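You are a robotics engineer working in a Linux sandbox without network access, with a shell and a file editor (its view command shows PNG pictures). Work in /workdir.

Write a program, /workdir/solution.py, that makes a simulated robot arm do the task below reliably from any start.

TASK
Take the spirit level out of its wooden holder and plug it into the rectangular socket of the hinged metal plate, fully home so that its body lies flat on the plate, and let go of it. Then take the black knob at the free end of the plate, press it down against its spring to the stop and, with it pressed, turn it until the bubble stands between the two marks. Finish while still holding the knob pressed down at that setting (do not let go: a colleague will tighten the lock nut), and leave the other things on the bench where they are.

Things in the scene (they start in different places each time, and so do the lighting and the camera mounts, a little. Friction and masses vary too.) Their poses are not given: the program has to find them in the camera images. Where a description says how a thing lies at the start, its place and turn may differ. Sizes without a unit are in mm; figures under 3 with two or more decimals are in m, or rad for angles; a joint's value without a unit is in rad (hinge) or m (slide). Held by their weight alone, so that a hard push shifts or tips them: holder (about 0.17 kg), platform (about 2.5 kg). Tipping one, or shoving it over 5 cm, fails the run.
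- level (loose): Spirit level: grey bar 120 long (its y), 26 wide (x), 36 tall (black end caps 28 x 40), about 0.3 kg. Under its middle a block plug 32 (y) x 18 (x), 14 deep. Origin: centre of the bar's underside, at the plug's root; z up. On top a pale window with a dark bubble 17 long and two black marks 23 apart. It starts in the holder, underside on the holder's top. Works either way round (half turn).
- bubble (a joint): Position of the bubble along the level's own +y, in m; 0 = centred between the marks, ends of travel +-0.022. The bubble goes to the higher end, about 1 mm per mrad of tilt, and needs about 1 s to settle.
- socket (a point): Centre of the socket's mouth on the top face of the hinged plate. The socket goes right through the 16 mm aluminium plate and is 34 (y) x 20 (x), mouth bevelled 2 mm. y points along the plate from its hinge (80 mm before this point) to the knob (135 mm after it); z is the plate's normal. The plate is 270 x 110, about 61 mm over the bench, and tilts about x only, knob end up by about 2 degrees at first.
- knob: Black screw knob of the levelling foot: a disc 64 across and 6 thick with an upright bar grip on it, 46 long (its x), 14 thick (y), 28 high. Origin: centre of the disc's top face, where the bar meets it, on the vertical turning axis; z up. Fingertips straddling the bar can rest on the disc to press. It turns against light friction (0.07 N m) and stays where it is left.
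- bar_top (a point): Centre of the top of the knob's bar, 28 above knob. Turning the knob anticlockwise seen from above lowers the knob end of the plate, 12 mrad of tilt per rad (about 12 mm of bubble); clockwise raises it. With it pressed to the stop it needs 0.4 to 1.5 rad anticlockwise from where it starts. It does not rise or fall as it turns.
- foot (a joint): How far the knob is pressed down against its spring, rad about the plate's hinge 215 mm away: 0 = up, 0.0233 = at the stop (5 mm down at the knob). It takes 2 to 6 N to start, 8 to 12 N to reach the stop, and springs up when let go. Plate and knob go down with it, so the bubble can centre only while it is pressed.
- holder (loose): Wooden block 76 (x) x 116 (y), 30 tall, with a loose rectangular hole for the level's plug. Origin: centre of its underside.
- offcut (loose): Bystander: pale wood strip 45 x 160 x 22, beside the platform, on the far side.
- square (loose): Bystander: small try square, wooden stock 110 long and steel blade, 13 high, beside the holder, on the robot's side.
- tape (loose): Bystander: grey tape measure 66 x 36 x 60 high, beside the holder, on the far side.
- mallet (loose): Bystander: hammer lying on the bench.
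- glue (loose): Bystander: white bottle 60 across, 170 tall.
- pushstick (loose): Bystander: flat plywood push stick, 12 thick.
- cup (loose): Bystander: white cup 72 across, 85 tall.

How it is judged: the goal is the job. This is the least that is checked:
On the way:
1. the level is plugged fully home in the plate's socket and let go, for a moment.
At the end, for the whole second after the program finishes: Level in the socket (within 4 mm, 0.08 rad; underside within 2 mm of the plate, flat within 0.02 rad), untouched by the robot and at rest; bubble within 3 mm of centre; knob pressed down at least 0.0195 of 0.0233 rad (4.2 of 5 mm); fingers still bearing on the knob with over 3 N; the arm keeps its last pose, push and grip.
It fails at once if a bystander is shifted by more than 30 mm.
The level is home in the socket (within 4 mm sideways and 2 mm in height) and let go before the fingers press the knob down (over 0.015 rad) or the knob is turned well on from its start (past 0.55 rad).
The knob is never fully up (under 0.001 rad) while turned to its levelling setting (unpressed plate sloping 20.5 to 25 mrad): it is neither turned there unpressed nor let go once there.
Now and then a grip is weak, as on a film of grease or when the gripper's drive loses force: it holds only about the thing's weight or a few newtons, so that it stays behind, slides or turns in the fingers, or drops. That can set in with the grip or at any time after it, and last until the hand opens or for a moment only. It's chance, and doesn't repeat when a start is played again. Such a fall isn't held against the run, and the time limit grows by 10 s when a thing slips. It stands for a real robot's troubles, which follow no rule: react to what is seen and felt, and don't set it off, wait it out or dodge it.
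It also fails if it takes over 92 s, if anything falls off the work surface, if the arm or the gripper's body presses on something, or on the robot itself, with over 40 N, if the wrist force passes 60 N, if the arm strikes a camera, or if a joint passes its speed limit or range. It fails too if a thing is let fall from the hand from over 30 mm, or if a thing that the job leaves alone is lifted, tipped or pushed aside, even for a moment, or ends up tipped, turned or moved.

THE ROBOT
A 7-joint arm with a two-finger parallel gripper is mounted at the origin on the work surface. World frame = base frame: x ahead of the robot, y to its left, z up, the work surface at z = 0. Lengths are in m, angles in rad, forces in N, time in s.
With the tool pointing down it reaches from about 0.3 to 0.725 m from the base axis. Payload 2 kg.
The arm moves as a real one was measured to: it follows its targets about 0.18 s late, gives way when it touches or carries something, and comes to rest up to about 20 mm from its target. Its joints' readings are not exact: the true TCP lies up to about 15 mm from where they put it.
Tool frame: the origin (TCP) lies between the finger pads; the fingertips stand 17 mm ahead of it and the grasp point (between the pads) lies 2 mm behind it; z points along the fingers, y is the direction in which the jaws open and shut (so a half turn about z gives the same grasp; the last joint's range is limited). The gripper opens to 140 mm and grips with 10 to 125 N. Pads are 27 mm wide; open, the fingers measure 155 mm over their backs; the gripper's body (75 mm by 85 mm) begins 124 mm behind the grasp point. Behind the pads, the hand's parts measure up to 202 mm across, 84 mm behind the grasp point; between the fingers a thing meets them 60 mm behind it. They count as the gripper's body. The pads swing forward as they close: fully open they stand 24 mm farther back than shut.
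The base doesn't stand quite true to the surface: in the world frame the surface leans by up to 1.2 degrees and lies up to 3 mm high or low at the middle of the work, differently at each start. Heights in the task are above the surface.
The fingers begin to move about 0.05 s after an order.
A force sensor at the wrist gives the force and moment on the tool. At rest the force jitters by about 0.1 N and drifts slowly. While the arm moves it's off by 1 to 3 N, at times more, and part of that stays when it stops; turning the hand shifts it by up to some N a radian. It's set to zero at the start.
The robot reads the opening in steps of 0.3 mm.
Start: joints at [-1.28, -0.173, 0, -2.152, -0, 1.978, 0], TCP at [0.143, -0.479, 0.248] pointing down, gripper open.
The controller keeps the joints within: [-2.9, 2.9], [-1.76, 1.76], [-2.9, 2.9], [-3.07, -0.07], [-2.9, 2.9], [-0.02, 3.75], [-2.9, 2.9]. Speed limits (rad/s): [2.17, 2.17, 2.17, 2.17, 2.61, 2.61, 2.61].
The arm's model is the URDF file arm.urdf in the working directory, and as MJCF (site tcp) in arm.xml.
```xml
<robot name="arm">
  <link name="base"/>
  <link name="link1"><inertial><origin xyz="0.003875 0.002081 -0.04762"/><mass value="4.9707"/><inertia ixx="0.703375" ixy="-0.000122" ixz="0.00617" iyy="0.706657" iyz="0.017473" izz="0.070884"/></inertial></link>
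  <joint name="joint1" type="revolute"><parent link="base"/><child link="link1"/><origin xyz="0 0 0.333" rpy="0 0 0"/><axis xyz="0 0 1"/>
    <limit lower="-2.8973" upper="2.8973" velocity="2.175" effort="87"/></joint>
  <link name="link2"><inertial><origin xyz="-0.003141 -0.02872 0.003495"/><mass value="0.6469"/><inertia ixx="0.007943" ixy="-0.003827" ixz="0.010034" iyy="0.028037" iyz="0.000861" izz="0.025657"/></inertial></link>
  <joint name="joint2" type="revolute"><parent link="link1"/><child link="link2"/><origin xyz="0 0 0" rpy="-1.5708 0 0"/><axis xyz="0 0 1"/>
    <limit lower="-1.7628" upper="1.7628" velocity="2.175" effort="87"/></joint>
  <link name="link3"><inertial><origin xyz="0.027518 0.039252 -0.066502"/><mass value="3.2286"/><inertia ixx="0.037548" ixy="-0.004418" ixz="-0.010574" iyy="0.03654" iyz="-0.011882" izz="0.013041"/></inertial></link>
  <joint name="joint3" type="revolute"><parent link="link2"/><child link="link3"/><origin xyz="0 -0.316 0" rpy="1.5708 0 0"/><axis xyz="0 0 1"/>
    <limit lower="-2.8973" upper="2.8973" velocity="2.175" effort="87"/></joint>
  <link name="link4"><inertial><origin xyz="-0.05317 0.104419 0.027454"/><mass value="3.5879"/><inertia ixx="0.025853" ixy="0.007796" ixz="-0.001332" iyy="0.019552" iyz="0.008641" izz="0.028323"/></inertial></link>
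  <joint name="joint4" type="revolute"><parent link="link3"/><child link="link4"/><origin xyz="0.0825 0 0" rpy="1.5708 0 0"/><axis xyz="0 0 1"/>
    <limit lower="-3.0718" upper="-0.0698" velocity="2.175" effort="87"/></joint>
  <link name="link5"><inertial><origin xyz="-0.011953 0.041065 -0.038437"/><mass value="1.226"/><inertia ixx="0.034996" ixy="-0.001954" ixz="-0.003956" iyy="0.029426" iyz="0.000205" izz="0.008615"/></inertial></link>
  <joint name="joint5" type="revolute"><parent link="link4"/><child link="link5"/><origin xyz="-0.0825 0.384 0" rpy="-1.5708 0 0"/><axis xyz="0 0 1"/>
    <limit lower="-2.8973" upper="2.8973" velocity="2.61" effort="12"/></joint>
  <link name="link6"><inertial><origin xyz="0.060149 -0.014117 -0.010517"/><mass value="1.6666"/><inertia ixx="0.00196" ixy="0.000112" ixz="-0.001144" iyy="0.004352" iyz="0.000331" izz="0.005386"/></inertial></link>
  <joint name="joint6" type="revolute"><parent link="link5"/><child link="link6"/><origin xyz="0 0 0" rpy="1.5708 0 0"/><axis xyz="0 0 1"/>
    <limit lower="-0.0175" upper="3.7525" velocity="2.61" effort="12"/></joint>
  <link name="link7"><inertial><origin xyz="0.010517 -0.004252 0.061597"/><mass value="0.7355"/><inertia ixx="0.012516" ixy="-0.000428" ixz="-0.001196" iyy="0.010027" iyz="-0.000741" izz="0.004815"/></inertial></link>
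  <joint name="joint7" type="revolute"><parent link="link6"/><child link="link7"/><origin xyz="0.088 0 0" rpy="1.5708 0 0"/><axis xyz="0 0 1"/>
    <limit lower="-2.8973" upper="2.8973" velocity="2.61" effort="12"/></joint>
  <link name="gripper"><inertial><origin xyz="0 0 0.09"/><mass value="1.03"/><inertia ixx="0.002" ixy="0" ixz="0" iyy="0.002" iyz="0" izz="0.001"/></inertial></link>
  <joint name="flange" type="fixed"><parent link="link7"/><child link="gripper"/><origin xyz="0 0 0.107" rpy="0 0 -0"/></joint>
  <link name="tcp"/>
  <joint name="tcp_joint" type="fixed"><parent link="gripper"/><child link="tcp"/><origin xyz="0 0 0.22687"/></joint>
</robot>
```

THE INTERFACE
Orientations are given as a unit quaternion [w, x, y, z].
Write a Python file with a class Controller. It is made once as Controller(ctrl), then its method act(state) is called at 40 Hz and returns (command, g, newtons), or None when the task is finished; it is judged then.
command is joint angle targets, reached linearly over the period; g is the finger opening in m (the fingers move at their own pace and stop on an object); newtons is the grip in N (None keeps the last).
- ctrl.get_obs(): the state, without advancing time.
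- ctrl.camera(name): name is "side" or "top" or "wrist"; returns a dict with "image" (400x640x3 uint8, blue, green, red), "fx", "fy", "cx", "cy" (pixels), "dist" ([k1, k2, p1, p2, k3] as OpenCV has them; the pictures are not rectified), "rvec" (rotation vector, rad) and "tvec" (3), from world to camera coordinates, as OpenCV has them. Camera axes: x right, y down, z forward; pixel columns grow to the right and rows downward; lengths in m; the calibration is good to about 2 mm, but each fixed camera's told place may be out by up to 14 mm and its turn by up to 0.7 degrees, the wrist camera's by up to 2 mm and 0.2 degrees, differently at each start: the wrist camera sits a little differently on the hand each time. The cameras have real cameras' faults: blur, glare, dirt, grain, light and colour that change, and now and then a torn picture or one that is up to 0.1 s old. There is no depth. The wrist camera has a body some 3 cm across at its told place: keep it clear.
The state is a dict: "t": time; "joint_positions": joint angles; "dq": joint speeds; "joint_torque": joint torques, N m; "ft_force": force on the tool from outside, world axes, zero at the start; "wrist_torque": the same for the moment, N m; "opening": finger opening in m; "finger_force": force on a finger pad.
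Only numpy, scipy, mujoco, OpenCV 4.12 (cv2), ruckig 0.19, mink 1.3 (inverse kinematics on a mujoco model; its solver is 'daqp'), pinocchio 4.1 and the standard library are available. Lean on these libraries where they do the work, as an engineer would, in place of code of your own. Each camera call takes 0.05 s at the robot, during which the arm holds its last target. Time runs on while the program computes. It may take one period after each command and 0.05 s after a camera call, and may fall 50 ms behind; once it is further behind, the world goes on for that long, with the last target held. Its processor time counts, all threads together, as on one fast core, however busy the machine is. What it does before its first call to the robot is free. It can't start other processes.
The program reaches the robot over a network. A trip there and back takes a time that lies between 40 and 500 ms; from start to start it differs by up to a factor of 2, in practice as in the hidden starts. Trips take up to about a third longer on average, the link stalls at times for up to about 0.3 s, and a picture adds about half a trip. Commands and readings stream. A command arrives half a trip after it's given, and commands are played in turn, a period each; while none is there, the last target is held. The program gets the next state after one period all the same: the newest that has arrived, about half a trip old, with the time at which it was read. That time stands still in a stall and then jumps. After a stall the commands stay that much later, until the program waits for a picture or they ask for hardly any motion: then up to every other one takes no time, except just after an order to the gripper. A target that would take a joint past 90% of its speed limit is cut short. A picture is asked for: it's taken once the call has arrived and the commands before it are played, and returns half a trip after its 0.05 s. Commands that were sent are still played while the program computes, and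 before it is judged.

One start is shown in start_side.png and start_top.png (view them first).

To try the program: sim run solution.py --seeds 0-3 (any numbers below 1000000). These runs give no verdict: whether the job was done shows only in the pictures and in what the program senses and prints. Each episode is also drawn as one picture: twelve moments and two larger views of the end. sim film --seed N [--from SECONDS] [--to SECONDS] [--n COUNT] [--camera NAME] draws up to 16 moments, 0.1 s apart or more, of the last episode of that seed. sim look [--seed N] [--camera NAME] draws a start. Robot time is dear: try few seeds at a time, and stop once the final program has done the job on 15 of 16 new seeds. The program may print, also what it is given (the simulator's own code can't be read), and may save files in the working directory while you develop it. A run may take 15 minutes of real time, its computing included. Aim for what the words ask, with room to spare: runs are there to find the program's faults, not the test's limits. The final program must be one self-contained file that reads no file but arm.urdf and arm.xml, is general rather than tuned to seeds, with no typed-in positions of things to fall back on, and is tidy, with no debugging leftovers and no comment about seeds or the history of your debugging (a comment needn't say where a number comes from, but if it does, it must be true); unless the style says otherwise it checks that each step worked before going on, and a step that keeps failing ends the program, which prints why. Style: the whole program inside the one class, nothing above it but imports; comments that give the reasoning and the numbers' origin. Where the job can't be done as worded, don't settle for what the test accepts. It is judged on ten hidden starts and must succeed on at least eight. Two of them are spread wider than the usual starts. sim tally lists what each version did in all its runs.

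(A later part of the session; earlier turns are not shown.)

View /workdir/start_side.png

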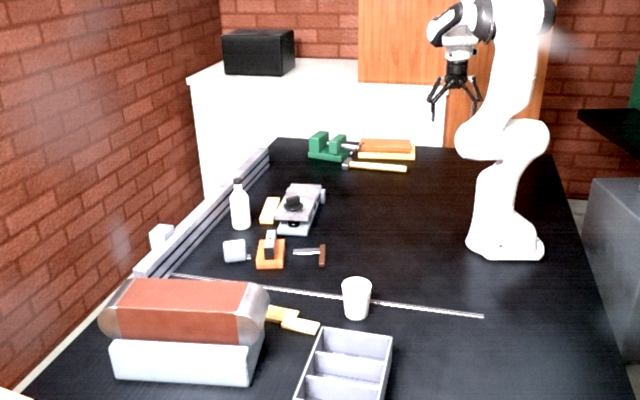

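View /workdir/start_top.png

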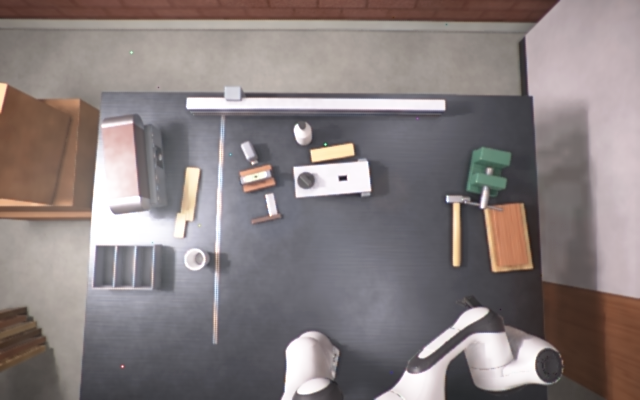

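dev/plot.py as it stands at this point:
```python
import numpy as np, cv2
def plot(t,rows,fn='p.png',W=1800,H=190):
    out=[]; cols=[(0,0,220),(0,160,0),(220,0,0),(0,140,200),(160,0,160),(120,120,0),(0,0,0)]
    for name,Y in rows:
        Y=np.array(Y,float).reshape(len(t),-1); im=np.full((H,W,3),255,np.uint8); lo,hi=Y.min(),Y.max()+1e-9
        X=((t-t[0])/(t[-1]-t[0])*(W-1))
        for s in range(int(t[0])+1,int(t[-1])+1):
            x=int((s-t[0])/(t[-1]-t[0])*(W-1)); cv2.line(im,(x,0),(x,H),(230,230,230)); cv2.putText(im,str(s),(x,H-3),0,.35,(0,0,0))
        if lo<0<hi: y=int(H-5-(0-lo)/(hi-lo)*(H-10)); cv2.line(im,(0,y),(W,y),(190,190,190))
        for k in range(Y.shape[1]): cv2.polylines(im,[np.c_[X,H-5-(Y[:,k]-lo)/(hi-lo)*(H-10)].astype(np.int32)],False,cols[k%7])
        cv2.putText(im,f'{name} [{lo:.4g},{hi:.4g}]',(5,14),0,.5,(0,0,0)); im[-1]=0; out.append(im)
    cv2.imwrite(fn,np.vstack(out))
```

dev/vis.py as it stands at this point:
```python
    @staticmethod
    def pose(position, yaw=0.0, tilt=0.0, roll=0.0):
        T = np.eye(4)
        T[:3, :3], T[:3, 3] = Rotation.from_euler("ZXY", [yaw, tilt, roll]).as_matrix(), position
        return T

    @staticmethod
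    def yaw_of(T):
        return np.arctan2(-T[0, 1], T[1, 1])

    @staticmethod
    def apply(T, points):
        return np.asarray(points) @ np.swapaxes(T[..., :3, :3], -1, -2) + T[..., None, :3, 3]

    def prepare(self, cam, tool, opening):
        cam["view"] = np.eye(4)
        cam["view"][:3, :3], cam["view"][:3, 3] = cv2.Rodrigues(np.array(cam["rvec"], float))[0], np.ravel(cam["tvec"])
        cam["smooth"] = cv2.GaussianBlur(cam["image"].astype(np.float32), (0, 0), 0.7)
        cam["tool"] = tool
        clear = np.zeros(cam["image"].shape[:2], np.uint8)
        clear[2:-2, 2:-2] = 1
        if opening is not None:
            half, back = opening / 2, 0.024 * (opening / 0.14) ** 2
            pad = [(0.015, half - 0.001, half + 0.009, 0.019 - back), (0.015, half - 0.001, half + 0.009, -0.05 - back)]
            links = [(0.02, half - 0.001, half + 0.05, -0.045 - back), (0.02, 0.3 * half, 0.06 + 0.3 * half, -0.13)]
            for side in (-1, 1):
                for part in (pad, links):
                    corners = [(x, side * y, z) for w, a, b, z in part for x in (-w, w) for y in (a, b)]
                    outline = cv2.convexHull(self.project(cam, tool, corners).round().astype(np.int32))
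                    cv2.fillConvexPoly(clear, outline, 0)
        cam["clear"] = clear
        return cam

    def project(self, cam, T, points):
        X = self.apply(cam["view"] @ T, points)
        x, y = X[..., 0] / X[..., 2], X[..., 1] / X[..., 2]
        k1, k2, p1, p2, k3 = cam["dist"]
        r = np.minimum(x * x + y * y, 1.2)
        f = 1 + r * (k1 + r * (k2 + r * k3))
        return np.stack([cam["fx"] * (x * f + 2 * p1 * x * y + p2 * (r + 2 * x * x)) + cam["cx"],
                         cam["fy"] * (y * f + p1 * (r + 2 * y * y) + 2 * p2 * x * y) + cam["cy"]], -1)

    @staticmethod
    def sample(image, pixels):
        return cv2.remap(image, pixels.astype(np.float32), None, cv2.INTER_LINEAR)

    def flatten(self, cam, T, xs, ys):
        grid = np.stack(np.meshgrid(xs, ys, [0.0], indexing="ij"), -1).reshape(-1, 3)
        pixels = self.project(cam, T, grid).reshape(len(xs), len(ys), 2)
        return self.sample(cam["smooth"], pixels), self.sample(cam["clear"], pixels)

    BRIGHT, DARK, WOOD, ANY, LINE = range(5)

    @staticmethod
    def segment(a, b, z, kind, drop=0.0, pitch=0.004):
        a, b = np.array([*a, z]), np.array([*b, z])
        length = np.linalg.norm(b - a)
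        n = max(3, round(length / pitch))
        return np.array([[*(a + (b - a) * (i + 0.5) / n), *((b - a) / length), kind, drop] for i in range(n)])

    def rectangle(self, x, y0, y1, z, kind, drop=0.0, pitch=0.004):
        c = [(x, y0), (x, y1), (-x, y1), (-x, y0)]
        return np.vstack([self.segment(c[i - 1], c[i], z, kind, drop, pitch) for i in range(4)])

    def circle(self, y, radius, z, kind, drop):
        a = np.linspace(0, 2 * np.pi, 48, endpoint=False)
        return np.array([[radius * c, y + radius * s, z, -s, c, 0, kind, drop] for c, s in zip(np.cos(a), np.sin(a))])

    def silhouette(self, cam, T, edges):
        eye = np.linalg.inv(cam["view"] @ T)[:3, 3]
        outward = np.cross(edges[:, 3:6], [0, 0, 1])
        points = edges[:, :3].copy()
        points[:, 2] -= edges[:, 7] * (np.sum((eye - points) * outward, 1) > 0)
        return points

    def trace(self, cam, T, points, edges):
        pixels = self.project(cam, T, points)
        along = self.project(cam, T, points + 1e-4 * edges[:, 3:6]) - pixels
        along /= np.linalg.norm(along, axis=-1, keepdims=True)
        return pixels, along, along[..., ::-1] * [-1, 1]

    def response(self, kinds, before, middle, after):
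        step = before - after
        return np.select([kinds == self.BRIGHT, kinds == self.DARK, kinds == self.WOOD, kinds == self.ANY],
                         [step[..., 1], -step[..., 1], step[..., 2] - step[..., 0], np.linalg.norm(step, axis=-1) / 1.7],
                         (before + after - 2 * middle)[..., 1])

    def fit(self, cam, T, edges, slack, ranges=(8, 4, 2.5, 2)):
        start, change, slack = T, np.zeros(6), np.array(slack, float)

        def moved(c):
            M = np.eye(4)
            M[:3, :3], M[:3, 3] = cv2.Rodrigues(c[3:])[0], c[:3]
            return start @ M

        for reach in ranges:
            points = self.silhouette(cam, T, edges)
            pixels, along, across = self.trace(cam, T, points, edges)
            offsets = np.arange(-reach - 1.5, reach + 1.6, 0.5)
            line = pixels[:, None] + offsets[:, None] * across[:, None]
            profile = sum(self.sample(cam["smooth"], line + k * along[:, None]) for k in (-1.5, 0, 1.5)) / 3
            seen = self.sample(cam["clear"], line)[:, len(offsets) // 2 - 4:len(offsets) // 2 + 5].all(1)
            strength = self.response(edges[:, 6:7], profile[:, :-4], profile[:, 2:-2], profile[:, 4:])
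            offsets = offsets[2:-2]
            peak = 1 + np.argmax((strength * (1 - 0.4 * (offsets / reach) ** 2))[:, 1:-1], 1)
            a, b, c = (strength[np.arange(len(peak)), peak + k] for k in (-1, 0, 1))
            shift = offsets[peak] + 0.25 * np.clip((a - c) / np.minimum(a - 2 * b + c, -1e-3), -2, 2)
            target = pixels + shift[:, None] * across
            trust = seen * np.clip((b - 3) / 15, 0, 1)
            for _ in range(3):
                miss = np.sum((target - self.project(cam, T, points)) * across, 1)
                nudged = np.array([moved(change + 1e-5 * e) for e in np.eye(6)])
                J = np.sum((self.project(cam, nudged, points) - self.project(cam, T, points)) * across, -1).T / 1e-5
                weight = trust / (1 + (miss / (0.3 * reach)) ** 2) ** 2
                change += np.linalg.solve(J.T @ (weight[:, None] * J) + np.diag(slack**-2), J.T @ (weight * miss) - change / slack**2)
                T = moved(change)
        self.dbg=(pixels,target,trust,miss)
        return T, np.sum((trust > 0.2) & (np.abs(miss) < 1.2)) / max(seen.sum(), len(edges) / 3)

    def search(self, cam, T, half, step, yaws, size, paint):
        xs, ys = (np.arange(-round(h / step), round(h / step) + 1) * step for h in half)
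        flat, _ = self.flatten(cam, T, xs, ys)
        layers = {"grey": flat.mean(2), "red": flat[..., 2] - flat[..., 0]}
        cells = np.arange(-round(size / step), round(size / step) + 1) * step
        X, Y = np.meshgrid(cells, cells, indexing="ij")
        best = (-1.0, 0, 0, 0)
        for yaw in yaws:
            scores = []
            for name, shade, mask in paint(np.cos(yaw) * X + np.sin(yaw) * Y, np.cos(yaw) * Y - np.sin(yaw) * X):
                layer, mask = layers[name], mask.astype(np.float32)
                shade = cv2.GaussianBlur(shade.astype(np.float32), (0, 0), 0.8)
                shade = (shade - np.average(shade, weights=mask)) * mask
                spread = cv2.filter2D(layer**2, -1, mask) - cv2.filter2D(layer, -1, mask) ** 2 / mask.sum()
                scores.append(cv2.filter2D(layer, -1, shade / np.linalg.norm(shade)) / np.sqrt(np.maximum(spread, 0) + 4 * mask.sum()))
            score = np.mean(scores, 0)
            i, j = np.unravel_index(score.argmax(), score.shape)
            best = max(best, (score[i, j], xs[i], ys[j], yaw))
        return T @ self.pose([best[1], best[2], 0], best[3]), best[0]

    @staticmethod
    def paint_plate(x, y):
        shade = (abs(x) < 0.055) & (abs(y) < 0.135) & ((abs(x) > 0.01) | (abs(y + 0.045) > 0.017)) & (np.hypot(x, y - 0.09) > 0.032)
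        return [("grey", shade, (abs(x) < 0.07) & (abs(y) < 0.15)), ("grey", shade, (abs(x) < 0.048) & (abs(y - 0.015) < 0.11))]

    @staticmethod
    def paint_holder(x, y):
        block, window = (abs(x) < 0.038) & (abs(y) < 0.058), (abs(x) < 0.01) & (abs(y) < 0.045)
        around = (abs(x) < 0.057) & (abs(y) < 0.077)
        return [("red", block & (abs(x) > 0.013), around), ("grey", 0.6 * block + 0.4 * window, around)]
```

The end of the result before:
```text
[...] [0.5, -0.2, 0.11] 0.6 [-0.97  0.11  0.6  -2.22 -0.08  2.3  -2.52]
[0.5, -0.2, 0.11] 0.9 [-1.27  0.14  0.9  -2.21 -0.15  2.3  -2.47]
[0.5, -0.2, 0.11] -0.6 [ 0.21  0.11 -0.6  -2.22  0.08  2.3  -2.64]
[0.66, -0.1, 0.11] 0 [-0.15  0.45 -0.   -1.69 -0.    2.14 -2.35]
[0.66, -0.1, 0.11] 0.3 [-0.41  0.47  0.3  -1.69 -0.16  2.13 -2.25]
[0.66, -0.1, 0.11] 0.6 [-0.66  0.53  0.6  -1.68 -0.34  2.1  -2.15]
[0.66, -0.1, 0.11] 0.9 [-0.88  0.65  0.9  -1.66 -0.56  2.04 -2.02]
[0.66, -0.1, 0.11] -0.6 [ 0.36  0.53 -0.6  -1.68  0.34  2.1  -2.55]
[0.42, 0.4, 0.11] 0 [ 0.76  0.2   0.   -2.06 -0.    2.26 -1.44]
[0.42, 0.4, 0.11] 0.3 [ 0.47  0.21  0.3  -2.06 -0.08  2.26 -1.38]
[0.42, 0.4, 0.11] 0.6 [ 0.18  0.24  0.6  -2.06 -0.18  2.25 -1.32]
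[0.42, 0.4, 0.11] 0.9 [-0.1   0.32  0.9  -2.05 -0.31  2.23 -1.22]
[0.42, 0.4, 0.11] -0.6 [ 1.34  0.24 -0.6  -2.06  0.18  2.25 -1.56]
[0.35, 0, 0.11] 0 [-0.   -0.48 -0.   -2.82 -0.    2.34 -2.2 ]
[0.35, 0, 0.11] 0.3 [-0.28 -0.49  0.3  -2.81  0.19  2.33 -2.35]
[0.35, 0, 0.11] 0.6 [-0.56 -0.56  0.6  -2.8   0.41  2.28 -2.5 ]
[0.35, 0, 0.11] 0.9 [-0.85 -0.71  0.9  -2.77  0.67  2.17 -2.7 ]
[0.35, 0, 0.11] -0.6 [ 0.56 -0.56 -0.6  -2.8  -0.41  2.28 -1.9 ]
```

```bash
cd /workdir; cat > solution.py <<'E'
import cv2
import mink
import mujoco
import numpy as np
from ruckig import InputParameter, OutputParameter, Result, Ruckig, Synchronization
from scipy.spatial.transform import Rotation


class Controller:
    """Plugs the spirit level into the plate, then presses the knob and turns it until the bubble is centred.

    The job is a generator that yields one command per period. Poses are 4x4 matrices in the world
    frame as the joint readings have it. The wrist camera's told pose comes from the same readings,
    so their error cancels as long as a thing is measured from close by, just before it is touched.
    """

    class Failure(Exception):
        """A step has kept failing; the text says why."""

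    DT = 0.025

    JOINT_K = np.array([40, 30, 50, 25, 35, 25, 10.0])
    JOINT_D = np.array([4, 6, 5, 5, 3, 2, 1.0])
    HAND_K = np.array([400, 400, 400, 15, 15, 15.0])
    HAND_D = np.array([37, 37, 37, 2, 2, 2.0])
    FRICTION = np.array([0.55, 1.1, 0.6, 0.95, 0.6, 0.88, 0.45])
    SAG = 3.0
    LAG = 6
    WRIST_RANGE = 2.85

    TIP = 0.017
    LEVEL_WEIGHT = 3.0
    PLUG = 0.014
    LEVEL_TOP = 0.037
    KNOB_Y = 0.135
    DISC_Z = 0.020
    BAR = 0.028
    BUBBLE_PER_RAD = 0.012
    CRUISE = 0.24
    PRESS = 19.0
    BAR_OFFSET = 0.011

    BRIGHT, DARK, WOOD, ANY, LINE = range(5)

    def __init__(self, ctrl):
        cv2.setNumThreads(1)
        self.ctrl = ctrl
        self.model = mujoco.MjModel.from_xml_path("arm.xml")
        self.data = mujoco.MjData(self.model)
        self.config = mink.Configuration(self.model)
        self.reach = mink.FrameTask("tcp", "site", 1.0, 0.3, lm_damping=1e-3)
        self.posture = mink.PostureTask(self.model, [0, 0, 0.01, 0, 0, 0, 0])
        self.posture.set_target(np.zeros(7))
        self.planner = Ruckig(5, self.DT)
        self.plan, self.step = InputParameter(5), OutputParameter(5)
        self.plan.synchronization = Synchronization.Phase
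        self.integral = np.zeros(7)
        self.load, self.push, self.feedback = self.SAG, 0.0, "all"
        self.grip = (0.14, 40.0)
        self.forces = []

        self.plate_edges = self.rectangle(0.055, -0.095, 0.175, 0, self.BRIGHT, 0.016, 0.005)
        self.disc_edges = self.circle(0.032, self.DARK, 0.006)
        self.holder_edges = self.rectangle(0.038, -0.058, 0.058, 0, self.WOOD, 0.03)
        self.bar_edges = np.vstack([self.segment((-0.02, y), (0.02, y), self.BAR, self.ANY, 0, 0.002) for y in (-0.0065, 0.0065)]
                                   + [self.segment((x, -0.005), (x, 0.005), self.BAR, self.ANY, 0, 0.002) for x in (-0.0225, 0.0225)])
        top = self.LEVEL_TOP
        self.level_edges = np.vstack([edge for s in (-1, 1) for edge in (
            self.segment((s * 0.0095, -s * 0.034), (s * 0.0095, s * 0.034), top, self.BRIGHT),
            self.segment((s * 0.013, -s * 0.05), (s * 0.013, s * 0.05), 0.036, self.ANY, 0.036),
            self.segment((s * 0.011, s * 0.053), (-s * 0.011, s * 0.053), 0.036, self.BRIGHT, 0, 0.003),
            self.segment((0.0045, s * 0.0115), (0.0085, s * 0.0115), top, self.LINE, 0, 0.0006),
            self.segment((-0.0085, s * 0.0115), (-0.0045, s * 0.0115), top, self.LINE, 0, 0.0006))])
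        self.job = self.run()

    def act(self, state):
        self.state = state
        self.tool = self.tool_pose(state["joint_positions"])
        self.forces = self.forces[-7:] + [state["ft_force"][2]]
        return next(self.job, None)

    def say(self, text):
        print(f"{self.state['t']:5.1f} s  {text}")

    # ------------------------------------------------------------------ the job

    def run(self):
        self.begin()
        try:
            yield from self.survey()
            yield from self.find_plate()
            yield from self.mount_level()
            yield from self.level_plate()
        except self.Failure as why:
            self.say(f"stopped: {why}")
            self.aim(self.ref)
            yield from self.wait(0.5)

    def survey(self):
        """Finds plate and holder in the top picture, to about 25 mm, anywhere in the arm's reach."""
        for _ in range(4):
            cam = self.look("top")
            plate, plate_score = self.search(cam, self.pose([0.53, 0, 0.061]), (0.33, 0.56), 0.005,
                                             np.arange(-np.pi, np.pi, 0.12), 0.17, self.paint_plate)
            holder, holder_score = self.search(cam, self.pose([0.53, 0, 0.04]), (0.33, 0.56), 0.005,
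                                               np.arange(-np.pi / 2, np.pi / 2, 0.12), 0.1, self.paint_holder)
            if min(plate_score, holder_score) > 0.55:
                self.plate, self.holder = plate @ self.pose([0, -0.045, 0]), holder @ self.pose([0, 0, -0.01])
                return
            yield from self.wait(0.3)
        raise self.Failure("the top camera does not show the plate and the holder")

    def find_plate(self):
        """Measures the plate with the wrist camera while nothing hides it."""
        for attempt in range(4):
            spot = self.apply(self.plate, [[0, 0.05 - 0.015 * attempt, 0]])[0]
            yield from self.move([*spot[:2], self.CRUISE, self.along_plate()], rest=0.4)
            cam = self.look()
            centre = self.pose(self.plate[:3, 3], self.yaw_of(self.plate)) @ self.pose([0, 0.045, 0.008])
            centre, _ = self.search(cam, centre, (0.12, 0.2), 0.003, np.arange(-0.2, 0.21, 0.04), 0.17, self.paint_plate)
            plate, quality = self.fit(cam, centre @ self.pose([0, -0.045, 0], 0, 0.035), self.plate_edges,
                                      [0.02, 0.02, 0.02, 0.02, 0.02, 0.1], (10, 6, 3, 2, 2))
            self.say(f"plate at {plate[:3, 3].round(4)}, outline match {quality:.2f}")
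            if quality > 0.75:
                self.plate = plate
                return
        raise self.Failure("the wrist camera does not find the plate")

    def along_plate(self):
        """Hand yaw along the plate, camera over the hinge end, whose edge a held level leaves in view."""
        return self.yaw_of(self.plate) + np.pi / 2

    def mount_level(self):
        yield from self.pick_from_holder()
        yield from self.carry()
        yield from self.plug_in()
        yield from self.check_seated()

    def pick_from_holder(self):
        yaw = self.grasp_yaw(self.holder[:3, 3], self.yaw_of(self.holder) + np.pi / 2)
        yield from self.move([*self.holder[:2, 3], self.CRUISE, yaw])
        self.grip = (0.056, 40.0)
        for height in (0.17, 0.12):
            for _ in range(4):
                yield from self.move([*self.holder[:2, 3], height, yaw], rest=0.4)
                cam = self.look()
                guess, _ = self.search(cam, self.holder @ self.pose([0, 0, 0.01]), (0.1, 0.12), 0.002,
                                       np.arange(-0.2, 0.21, 0.04), 0.1, self.paint_holder)
                holder, quality = self.fit(cam, guess @ self.pose([0, 0, -0.01]), self.holder_edges,
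                                           [0.02, 0.02, 0.02, 1e-4, 1e-4, 0.1], (10, 6, 3, 2, 2))
                self.say(f"holder at {holder[:3, 3].round(4)}, outline match {quality:.2f}")
                if quality > 0.6:
                    break
            else:
                raise self.Failure("the wrist camera does not find the holder")
            self.holder = holder
            yaw = self.nearest(self.yaw_of(holder) + np.pi / 2, yaw)
        level = self.see_level(cam, holder, [0.003, 0.003, 0.001, 1e-4, 1e-4, 0.05])[0]
        yaw = self.nearest(self.yaw_of(level) + np.pi / 2, yaw)
        yield from self.move([*level[:2, 3], 0.12, yaw], rest=0.2)
        yield from self.move([*level[:2, 3], holder[2, 3] + self.TIP + 0.012, yaw], 0.15, rest=0.3)
        if not (yield from self.touch_down(0.03)):
            raise self.Failure("the fingertips do not meet the holder")
        level[2, 3] = self.tool[2, 3] - self.TIP + self.swing(self.state["opening"])
        self.say(f"holder top felt at {level[2, 3]:.4f}")
        self.release_push()
        yield from self.move([*level[:2, 3], level[2, 3] + 0.025, yaw], 0.1, rest=0.4)
        cam = self.look()
        level, quality = self.see_level(cam, level, [0.004, 0.004, 1e-4, 1e-4, 1e-4, 0.05])
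        self.say(f"level at {level[:3, 3].round(4)}, match {quality:.2f}")
        yield from self.move([*level[:2, 3], level[2, 3] + 0.025, self.nearest(self.yaw_of(level) + np.pi / 2, yaw)], 0.1)
        yield from self.settle(0.001, 1.0)
        self.feedback = "none"
        yield from self.close(80.0)
        self.held = np.linalg.inv(self.tool) @ level
        self.say(f"gripped {self.state['opening']:.4f} {self.state['finger_force']:.1f} held {self.held[:3,3].round(4)}")
        self.load = self.SAG + self.LEVEL_WEIGHT
        yield from self.move(self.ref + [0, 0, 0.03, 0, 0], 0.1, rest=0.2)
        self.feedback = "all"
        self.see_held(self.look())

    def see_held(self, cam):
        level, quality = self.see_level(cam, cam["tool"] @ self.held, [0.002, 0.003, 0.001, 0.03, 0.01, 0.02])
        held = np.linalg.inv(cam["tool"]) @ level
        self.say(f"held {held[:3,3].round(4)} tilt {held[2,1]:.3f} q {quality:.2f} {self.state['opening']:.4f} {self.state['finger_force']:.1f}")
        self.held = held

    def carry(self):
        if (self.held[:3, 1] @ [1, 0, 0]) < 0:
            self.held = self.held @ self.pose([0, 0, 0], np.pi)
        goal = self.hand_for(self.plate @ self.pose([0, 0, self.PLUG + 0.012]))
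        knob = self.apply(self.plate, [[0, self.KNOB_Y, 0]])[0]
        near = np.linalg.norm(np.linspace(self.ref[:2], goal[:2]) - knob[:2], axis=1).min() < 0.115
        height = goal[2] + (0.06 if near else 0.015)
        yield from self.move([*self.ref[:2], height, self.ref[3]], 0.2)
        yield from self.move([*goal[:2], height, *goal[3:]], 0.3)
        yield from self.move(goal, 0.15)

    def hand_for(self, level):
        """The hand goal that brings the held level to the given pose."""
        hand = level @ np.linalg.inv(self.held)
        yaw, pitch, _ = Rotation.from_matrix(hand[:3, :3]).as_euler("ZYX")
        return np.r_[level[:3, 3] - self.hand_rotation(yaw, pitch) @ self.held[:3, 3], yaw, pitch]

    def plug_in(self):
        for _ in range(4):
            yield from self.settle(0.0015, 1.0)
            cam = self.look()
            self.see_held(cam)
            self.refit_plate(cam)
            goal = self.hand_for(self.plate @ self.pose([0, 0, self.PLUG + 0.007]))
            off = np.linalg.norm(goal[:2] - self.ref[:2])
            yield from self.move(goal, 0.05)
            if off < 0.001:
                break
        yield from self.settle(0.0007, 1.5)
        yield from self.touch_down(0.04)
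        self.say(f"touched {self.level_on_plate()[:3,3].round(4)}")
        self.feedback = "none"
        yield from self.press(9.0, 0.8)
        self.say(f"pushed {self.level_on_plate()[:3,3].round(4)}")
        yield from self.press(2.0, 0.4)
        self.grip, self.load = (0.056, 40.0), self.SAG
        yield from self.wait(0.6)
        self.release_push()
        yield from self.move([*self.ref[:2], self.plate[2, 3] + 0.125, self.ref[3]], 0.2, rest=0.3)

    def level_on_plate(self):
        return np.linalg.inv(self.plate) @ self.tool @ self.held

    def refit_plate(self, cam):
        plate, quality = self.fit(cam, self.plate, self.plate_edges, [0.01, 0.01, 0.001, 0.003, 0.003, 0.03], (12, 6, 3, 2))
        self.say(f"plate at {plate[:3, 3].round(4)}, outline match {quality:.2f}")
        if quality > 0.55:
            self.plate = plate
        return quality > 0.55

    def check_seated(self):
        cam = self.look()
        self.refit_plate(cam)
        level, quality = self.see_level(cam, self.plate, [0.003, 0.003, 0.003, 0.01, 0.005, 0.05])
        self.say(f"seated {(np.linalg.inv(self.plate) @ level)[:3,3].round(4)} {quality:.2f} {self.see_bubble(cam, level)}")
        yield self.tick()

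    def knob_pose(self, angle):
        centre = self.apply(self.plate, [[0, self.KNOB_Y, self.DISC_Z]])[0]
        return self.pose(centre, self.yaw_of(self.plate) + angle)

    def see_knob(self, cam):
        """Returns the knob's pose and how clearly the bar's direction stands out from all others."""
        self.refit_plate(cam)
        knob, quality = self.fit(cam, self.knob_pose(0), self.disc_edges, [0.004, 0.004, 1e-4, 1e-4, 1e-4, 1e-4])
        angles = np.arange(-0.5, np.pi - 0.5, 0.03)
        poses = np.array([[knob @ self.pose([0, 0, z], a) for a in angles] for z in (-0.004, 0, 0.004)])
        scores = self.score(cam, poses, self.bar_edges).max(0)
        best = angles[scores.argmax()]
        rival = scores[np.abs(np.sin(angles - best)) > 0.35].max()
        self.say(f"knob {knob[:3,3].round(4)} q {quality:.2f} bar {best:.2f} {scores.max():.2f} {rival:.2f}")
        return knob @ self.pose([0, 0, 0], best), scores.max() / rival if quality > 0.6 else 0

    def on_bar(self, knob, height, turn=0.0):
        yaw = self.nearest(self.yaw_of(knob), 1.1, 2 * np.pi) + turn
        return np.r_[knob[:2, 3] - self.BAR_OFFSET * np.array([np.cos(yaw), np.sin(yaw)]), knob[2, 3] + self.TIP + height, yaw]

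    def level_plate(self):
        self.grip = (0.07, 40.0)
        yield from self.move(self.on_bar(self.knob_pose(np.pi / 4), self.BAR + 0.05), rest=0.4)
        knob, _ = self.see_knob(self.look())
        yield from self.move(self.on_bar(knob, self.BAR + 0.02), 0.15, rest=0.4)
        knob, _ = self.see_knob(self.look())
        self.grip = (0.03, 40.0)
        yield from self.move(self.on_bar(knob, self.BAR + 0.012), 0.1)
        yield from self.settle(0.001, 1.5)
        self.read_bubble()
        yield from self.move(self.on_bar(knob, 0.01), 0.05, rest=0.2)
        yield from self.touch_down(0.03)
        self.say(f"disc felt at {self.tool[2,3]-self.TIP:.4f}")
        self.feedback = "none"
        yield from self.close(40.0)
        self.say(f"gripped {self.state['opening']:.4f} {self.state['finger_force']:.1f}")
        yield from self.press(self.PRESS, 1.5)
        self.say(f"pressed {self.tool[2,3]-self.TIP:.4f} {self.force():.1f} {self.push:.1f}")
        turn = 0.0
        for _ in range(5):
            yield from self.wait(1.3)
            bubble = self.read_bubble()
            if abs(bubble) < 0.0007:
                break
            turn += bubble / self.BUBBLE_PER_RAD
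            goal = self.on_bar(knob, 0, turn)
            goal[2] = self.ref[2]
            yield from self.move(goal, 0.05, spin=0.7)
        self.say(f"done {self.tool[2,3]-self.TIP:.4f} {self.force():.1f} turn {turn:.2f} q7 {self.state['joint_positions'][6]:.2f}")

    def read_bubble(self):
        cam = self.look()
        plate, q = self.fit(cam, self.plate, self.plate_edges, [0.01, 0.01, 0.002, 0.01, 0.003, 0.03], (12, 6, 3, 2))
        self.plate = plate
        level, quality = self.see_level(cam, plate, [0.001, 0.002, 0.001, 0.001, 0.001, 0.03])
        bubble, score = self.see_bubble(cam, level)
        self.say(f"bubble {bubble:.4f} {score:.2f} level {(np.linalg.inv(plate) @ level)[:3,3].round(4)} {quality:.2f} {q:.2f}")
        return bubble

    # ------------------------------------------------------------------ motion

    def tool_pose(self, q):
        self.data.qpos[:] = q
        mujoco.mj_kinematics(self.model, self.data)
        T = np.eye(4)
        T[:3, :3], T[:3, 3] = self.data.site_xmat[0].reshape(3, 3), self.data.site_xpos[0]
        return T

    @staticmethod
    def hand_rotation(yaw, pitch=0.0):
        return Rotation.from_euler("ZYX", [yaw, pitch, np.pi]).as_matrix()

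    @staticmethod
    def nearest(angle, to, period=np.pi):
        return angle + period * round((to - angle) / period)

    @staticmethod
    def swing(opening):
        return 0.024 * (opening / 0.14) ** 2

    def grasp_yaw(self, position, yaw):
        """Of the two equal grasps, the one nearer the plugging yaw, if the last joint has room for it."""
        yaw, bearing = self.nearest(yaw, self.along_plate()), np.arctan2(position[1], position[0])
        return yaw if abs(yaw - bearing) < self.WRIST_RANGE - 0.25 else self.nearest(yaw, bearing)

    def begin(self):
        self.path = [np.array(self.state["joint_positions"])] * 10
        self.ref = np.r_[self.tool[:3, 3], np.arctan2(self.tool[1, 0], self.tool[0, 0]), 0]
        self.plan.current_position = self.ref.tolist()
        self.aim(self.ref)

    def aim(self, goal, speed=0.35, spin=1.2):
        self.plan.target_position = np.r_[goal, 0][:5].tolist()
        self.plan.max_velocity = [speed] * 3 + [spin, 0.8]
        self.plan.max_acceleration = [0.7] * 3 + [2.5, 2.0]
        self.plan.max_jerk = [4.0] * 3 + [15.0, 12.0]
        self.arrived = False

    def tick(self):
        if not self.arrived:
            self.arrived = self.planner.update(self.plan, self.step) != Result.Working
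            self.step.pass_to_input(self.plan)
            self.ref = np.array(self.step.new_position)
        turn = mink.SO3.from_matrix(self.hand_rotation(*self.ref[3:]))
        self.reach.set_target(mink.SE3.from_rotation_and_translation(turn, self.ref[:3]))
        self.config.update(self.path[-1])
        for _ in range(2):
            self.config.integrate_inplace(mink.solve_ik(self.config, [self.reach, self.posture], 1.0, "daqp", 1e-8), 1.0)
        path = self.path = self.path[1:] + [self.config.q.copy()]

        model, data = self.model, self.data
        data.qpos[:] = path[-1]
        mujoco.mj_forward(model, data)
        flange, tcp, inertial = np.zeros((6, 7)), np.zeros((6, 7)), np.zeros(7)
        mujoco.mj_jacBody(model, data, flange[:3], flange[3:], model.body("gripper").id)
        mujoco.mj_jacSite(model, data, tcp[:3], tcp[3:], 0)
        stiffness = np.diag(self.JOINT_K) + flange.T @ (self.HAND_K[:, None] * flange)
        damping = np.diag(self.JOINT_D) + flange.T @ (self.HAND_D[:, None] * flange)
        speed = (path[-1] - path[-2]) / self.DT
        mujoco.mj_mulM(model, data, inertial, (path[-1] - 2 * path[-2] + path[-3]) / self.DT**2)

        error = path[-1 - self.LAG] - self.state["joint_positions"]
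        if self.feedback == "sideways":
            error -= np.linalg.pinv(tcp)[:, 2] * (tcp[2] @ error)
        elif self.feedback == "none":
            error *= 0
        error = np.clip(error, -0.02, 0.02) / (1 + (np.abs(path[-1] - path[0]).max() / 0.033) ** 2)
        self.integral = np.clip(self.integral + 2.0 * self.DT * stiffness @ error, -3 * self.FRICTION, 3 * self.FRICTION)
        torque = damping @ speed + inertial + self.integral + tcp[2] * (self.load - self.push)
        torque += 0.7 * self.FRICTION * np.clip(speed / 0.02 + error / 0.002, -1, 1)
        return path[-1] + np.linalg.solve(stiffness, torque), *self.grip

    def wait(self, seconds):
        for _ in range(round(seconds / self.DT)):
            yield self.tick()

    def move(self, goal, speed=0.35, rest=0.0, spin=1.2):
        self.aim(goal, speed, spin)
        while not self.arrived:
            yield self.tick()
        yield from self.wait(rest)

    def settle(self, tolerance, limit):
        """Waits until the TCP has stayed over its goal for 0.2 s, or for the limit."""
        calm = 0
        for _ in range(round(limit / self.DT)):
            yield self.tick()
            calm = calm + 1 if np.linalg.norm(self.tool[:2, 3] - self.ref[:2]) < tolerance else 0
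            if calm >= 8:
                return

    def force(self):
        return np.median(self.forces[-5:]) - self.zero

    def touch_down(self, depth):
        """Goes down slowly until something pushes back; says whether it did."""
        self.zero, self.feedback = np.median(self.forces), "sideways"
        self.aim(self.ref - [0, 0, depth, 0, 0], 0.02)
        while not self.arrived and self.force() < 3.0:
            yield self.tick()
        touched = self.force() >= 3.0
        yield from self.follow(4.0 * touched)
        return touched

    def follow(self, push):
        """Brings the goal to the hand's height, trading the spring's pull for the given push."""
        self.aim([*self.ref[:2], self.tool[2, 3], *self.ref[3:]], 0.05)
        for self.push in np.linspace(self.push, push, 10):
            yield self.tick()

    def press(self, newtons, seconds):
        """Ramps the push up or down, then trims it by the wrist sensor."""
        count = round(seconds / self.DT)
        for self.push in np.linspace(self.push, newtons, count // 2):
            yield self.tick()
        for i in range(count - count // 2):
            if i > self.LAG:
                self.push = np.clip(self.push + 2.5 * self.DT * (newtons - self.force()), newtons - 3, newtons + 8)
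            yield self.tick()

    def release_push(self):
        self.push, self.feedback = 0.0, "all"

    def close(self, newtons):
        self.grip = (0.0, newtons)
        yield from self.wait(0.7)

    # ------------------------------------------------------------------ vision

    def look(self, name="wrist"):
        cam = dict(self.ctrl.camera(name))
        state = self.ctrl.get_obs()
        return self.prepare(cam, self.tool_pose(state["joint_positions"]), state["opening"] if name == "wrist" else None)

    def see_level(self, cam, guess, slack):
        return self.fit(cam, guess, self.level_edges, slack, (5, 3, 2, 2))

    def see_bubble(self, cam, level):
        """Returns the bubble's place along the level's y and how well a dark oval matches there."""
        step = 0.0004
        xs, ys = np.arange(-19, 20) * step, np.arange(-85, 86) * step
        flat, seen = self.flatten(cam, level @ self.pose([0, 0, self.LEVEL_TOP]), xs, ys)
        grey = cv2.morphologyEx(flat[..., 1], cv2.MORPH_CLOSE, np.ones((1, 9), np.uint8))
        best = (0.0, 0.0)
        for y in np.arange(-0.024, 0.0241, 0.0002):
            oval = np.clip((np.hypot(xs[:, None] / 0.0058, (ys - y) / 0.008) - 1) / 0.15, -1, 1)
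            use = (seen > 0) & (np.abs(ys - y) < 0.013)
            if (oval[use] < 0).sum() > 250 and grey[use].std() > 2:
                best = max(best, (np.corrcoef(oval[use], grey[use])[0, 1], y))
        return best[1], best[0]

    def score(self, cam, poses, edges):
        """Mean edge strength of the model at each of many poses."""
        pixels, _, across = self.trace(cam, poses.reshape(-1, 4, 4), edges[:, :3], edges)
        strength = self.response(edges[:, 6], *(self.sample(cam["smooth"], pixels + k * across) for k in (-1.2, 0, 1.2)))
        return np.mean(np.tanh(strength / 25) * self.sample(cam["clear"], pixels), 1).reshape(poses.shape[:-2])

E
python3 - <<'E'
v=open('/workdir/dev/vis.py').read()
v=v.replace("    BRIGHT, DARK, WOOD, ANY, LINE = range(5)\n\n","")
v=v.replace("def circle(self, y, radius, z, kind, drop):","@staticmethod\n    def circle(radius, kind, drop):").replace("y + radius * s, z,","radius * s, 0,")
v=v.replace("half, back = opening / 2, 0.024 * (opening / 0.14) ** 2","half, back = opening / 2, self.swing(opening)")
v=v.replace("start, change, slack = T, np.zeros(6), np.array(slack, float)","start, change, slack = T, np.zeros(7), np.r_[slack, 0.7]\n        swell = np.isin(edges[:, 6], (self.BRIGHT, self.WOOD)) * 1.0 - (edges[:, 6] == self.DARK)")
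v=v.replace("c[3:]","c[3:6]").replace("* across, 1)\n                nudged","* across, 1) - swell * change[6]\n                nudged").replace("in np.eye(6)])","in np.eye(6, 7)])")
v=v.replace("-1).T / 1e-5\n","-1).T / 1e-5\n                J = np.c_[J, swell]\n").replace("        self.dbg=(pixels,target,trust,miss)\n","")
open('/workdir/solution.py','a').write(v)
E
cat > dev/logger.py <<'E'

import pickle,os,time
Core=Controller
class Controller(Core):
    def __init__(s,c):
        s.pics=[]; s.log=[]; s.said=[]; s.fits=[]; Core.__init__(s,c)
    def say(s,t): s.said.append((s.state['t'],t)); Core.say(s,t)
    def look(s,name='wrist'):
        c=Core.look(s,name); c['id']=len(s.pics); s.pics.append((name,{k:v for k,v in c.items() if k not in('smooth','clear')},s.ctrl.get_obs(),'')); return c
    def fit(s,cam,T,edges,*a):
        r=Core.fit(s,cam,T,edges,*a); s.fits.append((cam['id'],T.copy(),r[0].copy(),r[1],edges,a)); return r
    def act(s,st):
        try: r=Core.act(s,st)
        except Exception:
            import traceback; print(traceback.format_exc()); r=None
        if r is None or st['t']>100:
            n=f'dev/run/{time.time()%1e5:.0f}_{os.getpid()}_{st["t"]*100:.0f}.pkl'; pickle.dump((s.pics,s.log,s.said,s.fits),open(n,'wb')); print(n); return None
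        s.log.append((st,r[0],s.ref.copy(),s.push)); return r
E
mkdir -p dev/run; cat > dev/go.sh <<'E'
cd /workdir; cat solution.py dev/logger.py > dev/logged.py; sim run dev/logged.py --seeds $1 | tee -a dev/all.txt
E
cat > dev/view.py <<'E'
import sys,pickle,glob; sys.path[:0]=['dev','.']
from solution import *; from plot import plot
f=glob.glob('dev/run/*'+sys.argv[1]+'*')[0]
P,L,S,F=pickle.load(open(f,'rb')); C=Controller(None); I=[]
sel=[int(a) for a in sys.argv[2].split(',')] if len(sys.argv)>2 else None
for i,(n,c,o,tag) in enumerate(P):
    if (sel is None and n=='top') or (sel and i not in sel and i-len(P) not in sel): continue
    z=1 if not sel else 1.5
    im=cv2.resize(c['image'],None,fx=z,fy=z,interpolation=cv2.INTER_CUBIC)
    for k,T0,T,q,e,a in F:
        if k==i:
            for u in C.project(c,T,C.silhouette(c,T,e)): cv2.circle(im,tuple(((u+.5)*z-.5).round().astype(int)),0,(0,0,255))
    cv2.putText(im,f"{i} {o['t']:.1f}",(5,15),0,.5,(0,255,0)); I.append(im)
w=2 if sel else 3
while len(I)%w: I.append(I[0]*0)
cv2.imwrite('m.png',np.vstack([np.hstack(I[i:i+w]) for i in range(0,len(I),w)]))
t=np.array([l[0]['t'] for l in L]); p=np.array([C.tool_pose(l[0]['joint_positions'])[:3,3] for l in L]); x=np.array([l[2][:3] for l in L]); xs=np.vstack([x[:6],x[:-6]])
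g=lambda k:np.array([l[0][k] for l in L])
plot(t,[('err mm',np.clip(p-xs,-.006,.006)*1000),('z',np.clip(np.c_[p[:,2],x[:,2]],0,.15)),('F',np.c_[g('ft_force'),[l[3] for l in L]]),('M',g('wrist_torque')),('open',np.clip(g('opening'),0,.07)),('ff',g('finger_force')),('q5',g('joint_positions')[:,[2,4]])])
E
bash dev/go.sh 7
```

```text
seed 7: ran (41.78 s, 1.4 s of it while the program computed)
  peaks (forces smoothed over 0.04 s; joint_speed as a share of its limit): {'wrist_N': 20.66, 'joint_speed': 0.55}
  printed:
      4.5 s  plate at [ 0.6079 -0.2302  0.0756], outline match 0.97
      7.7 s  holder at [0.4536 0.1976 0.0385], outline match 0.89
      9.1 s  holder at [0.4529 0.1982 0.0439], outline match 0.62
     12.6 s  holder top felt at 0.0430
     13.4 s  level at [0.4528 0.1971 0.043 ], match 0.78
     15.7 s  gripped 0.0228 80.0 held [0.0007 0.0004 0.0253]
     16.5 s  held [0.0004 0.0006 0.0254] tilt 0.011 q 0.59 0.0228 79.5
     20.6 s  held [ 0.0001 -0.0001  0.0253] tilt 0.020 q 0.79 0.0228 79.4
     20.6 s  plate at [ 0.6058 -0.2295  0.0747], outline match 1.00
     21.4 s  held [-0.0001  0.0003  0.0252] tilt 0.026 q 0.79 0.0228 79.4
     21.4 s  plate at [ 0.6058 -0.2292  0.0738], outline match 1.00
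     23.6 s  touched [-0.0013 -0.0012  0.0015]
     24.4 s  pushed [-0.0016 -0.0012  0.0012]
     26.7 s  plate at [ 0.606  -0.2303  0.0735], outline match 0.84
     26.7 s  seated [-0.0017  0.0007 -0.0016] 0.82 (np.float64(0.021199999999999726), np.float64(0.9454070485332987))
     28.5 s  plate at [ 0.6098 -0.2276  0.0742], outline match 1.00
     28.5 s  knob [ 0.6284 -0.0944  0.1011] q 0.98 bar 0.61 0.77 0.43
     29.8 s  plate at [ 0.6102 -0.2266  0.0744], outline match 0.98
     29.8 s  knob [ 0.6283 -0.0935  0.1012] q 0.92 bar 0.61 0.66 0.38
     31.1 s  bubble 0.0218 0.55 level [ 0.0001 -0.0007  0.    ] 0.64 1.00
     33.5 s  disc felt at 0.0967
     34.2 s  gripped 0.0125 42.9
     35.7 s  pressed 0.0928 18.4 23.0
     37.0 s  bubble 0.0110 0.58 level [ 0.0001  0.0007 -0.0001] 0.52 0.99
     40.2 s  bubble -0.0002 0.99 level [-0.002   0.0006 -0.0006] 0.96 0.98
     40.2 s  done 0.0927 20.6 turn 0.92 q7 -1.53
    dev/run/22171_8953_4024.pkl
seed 7 drawn, picture: /workdir/pics/film_8_7.png
1 run
```

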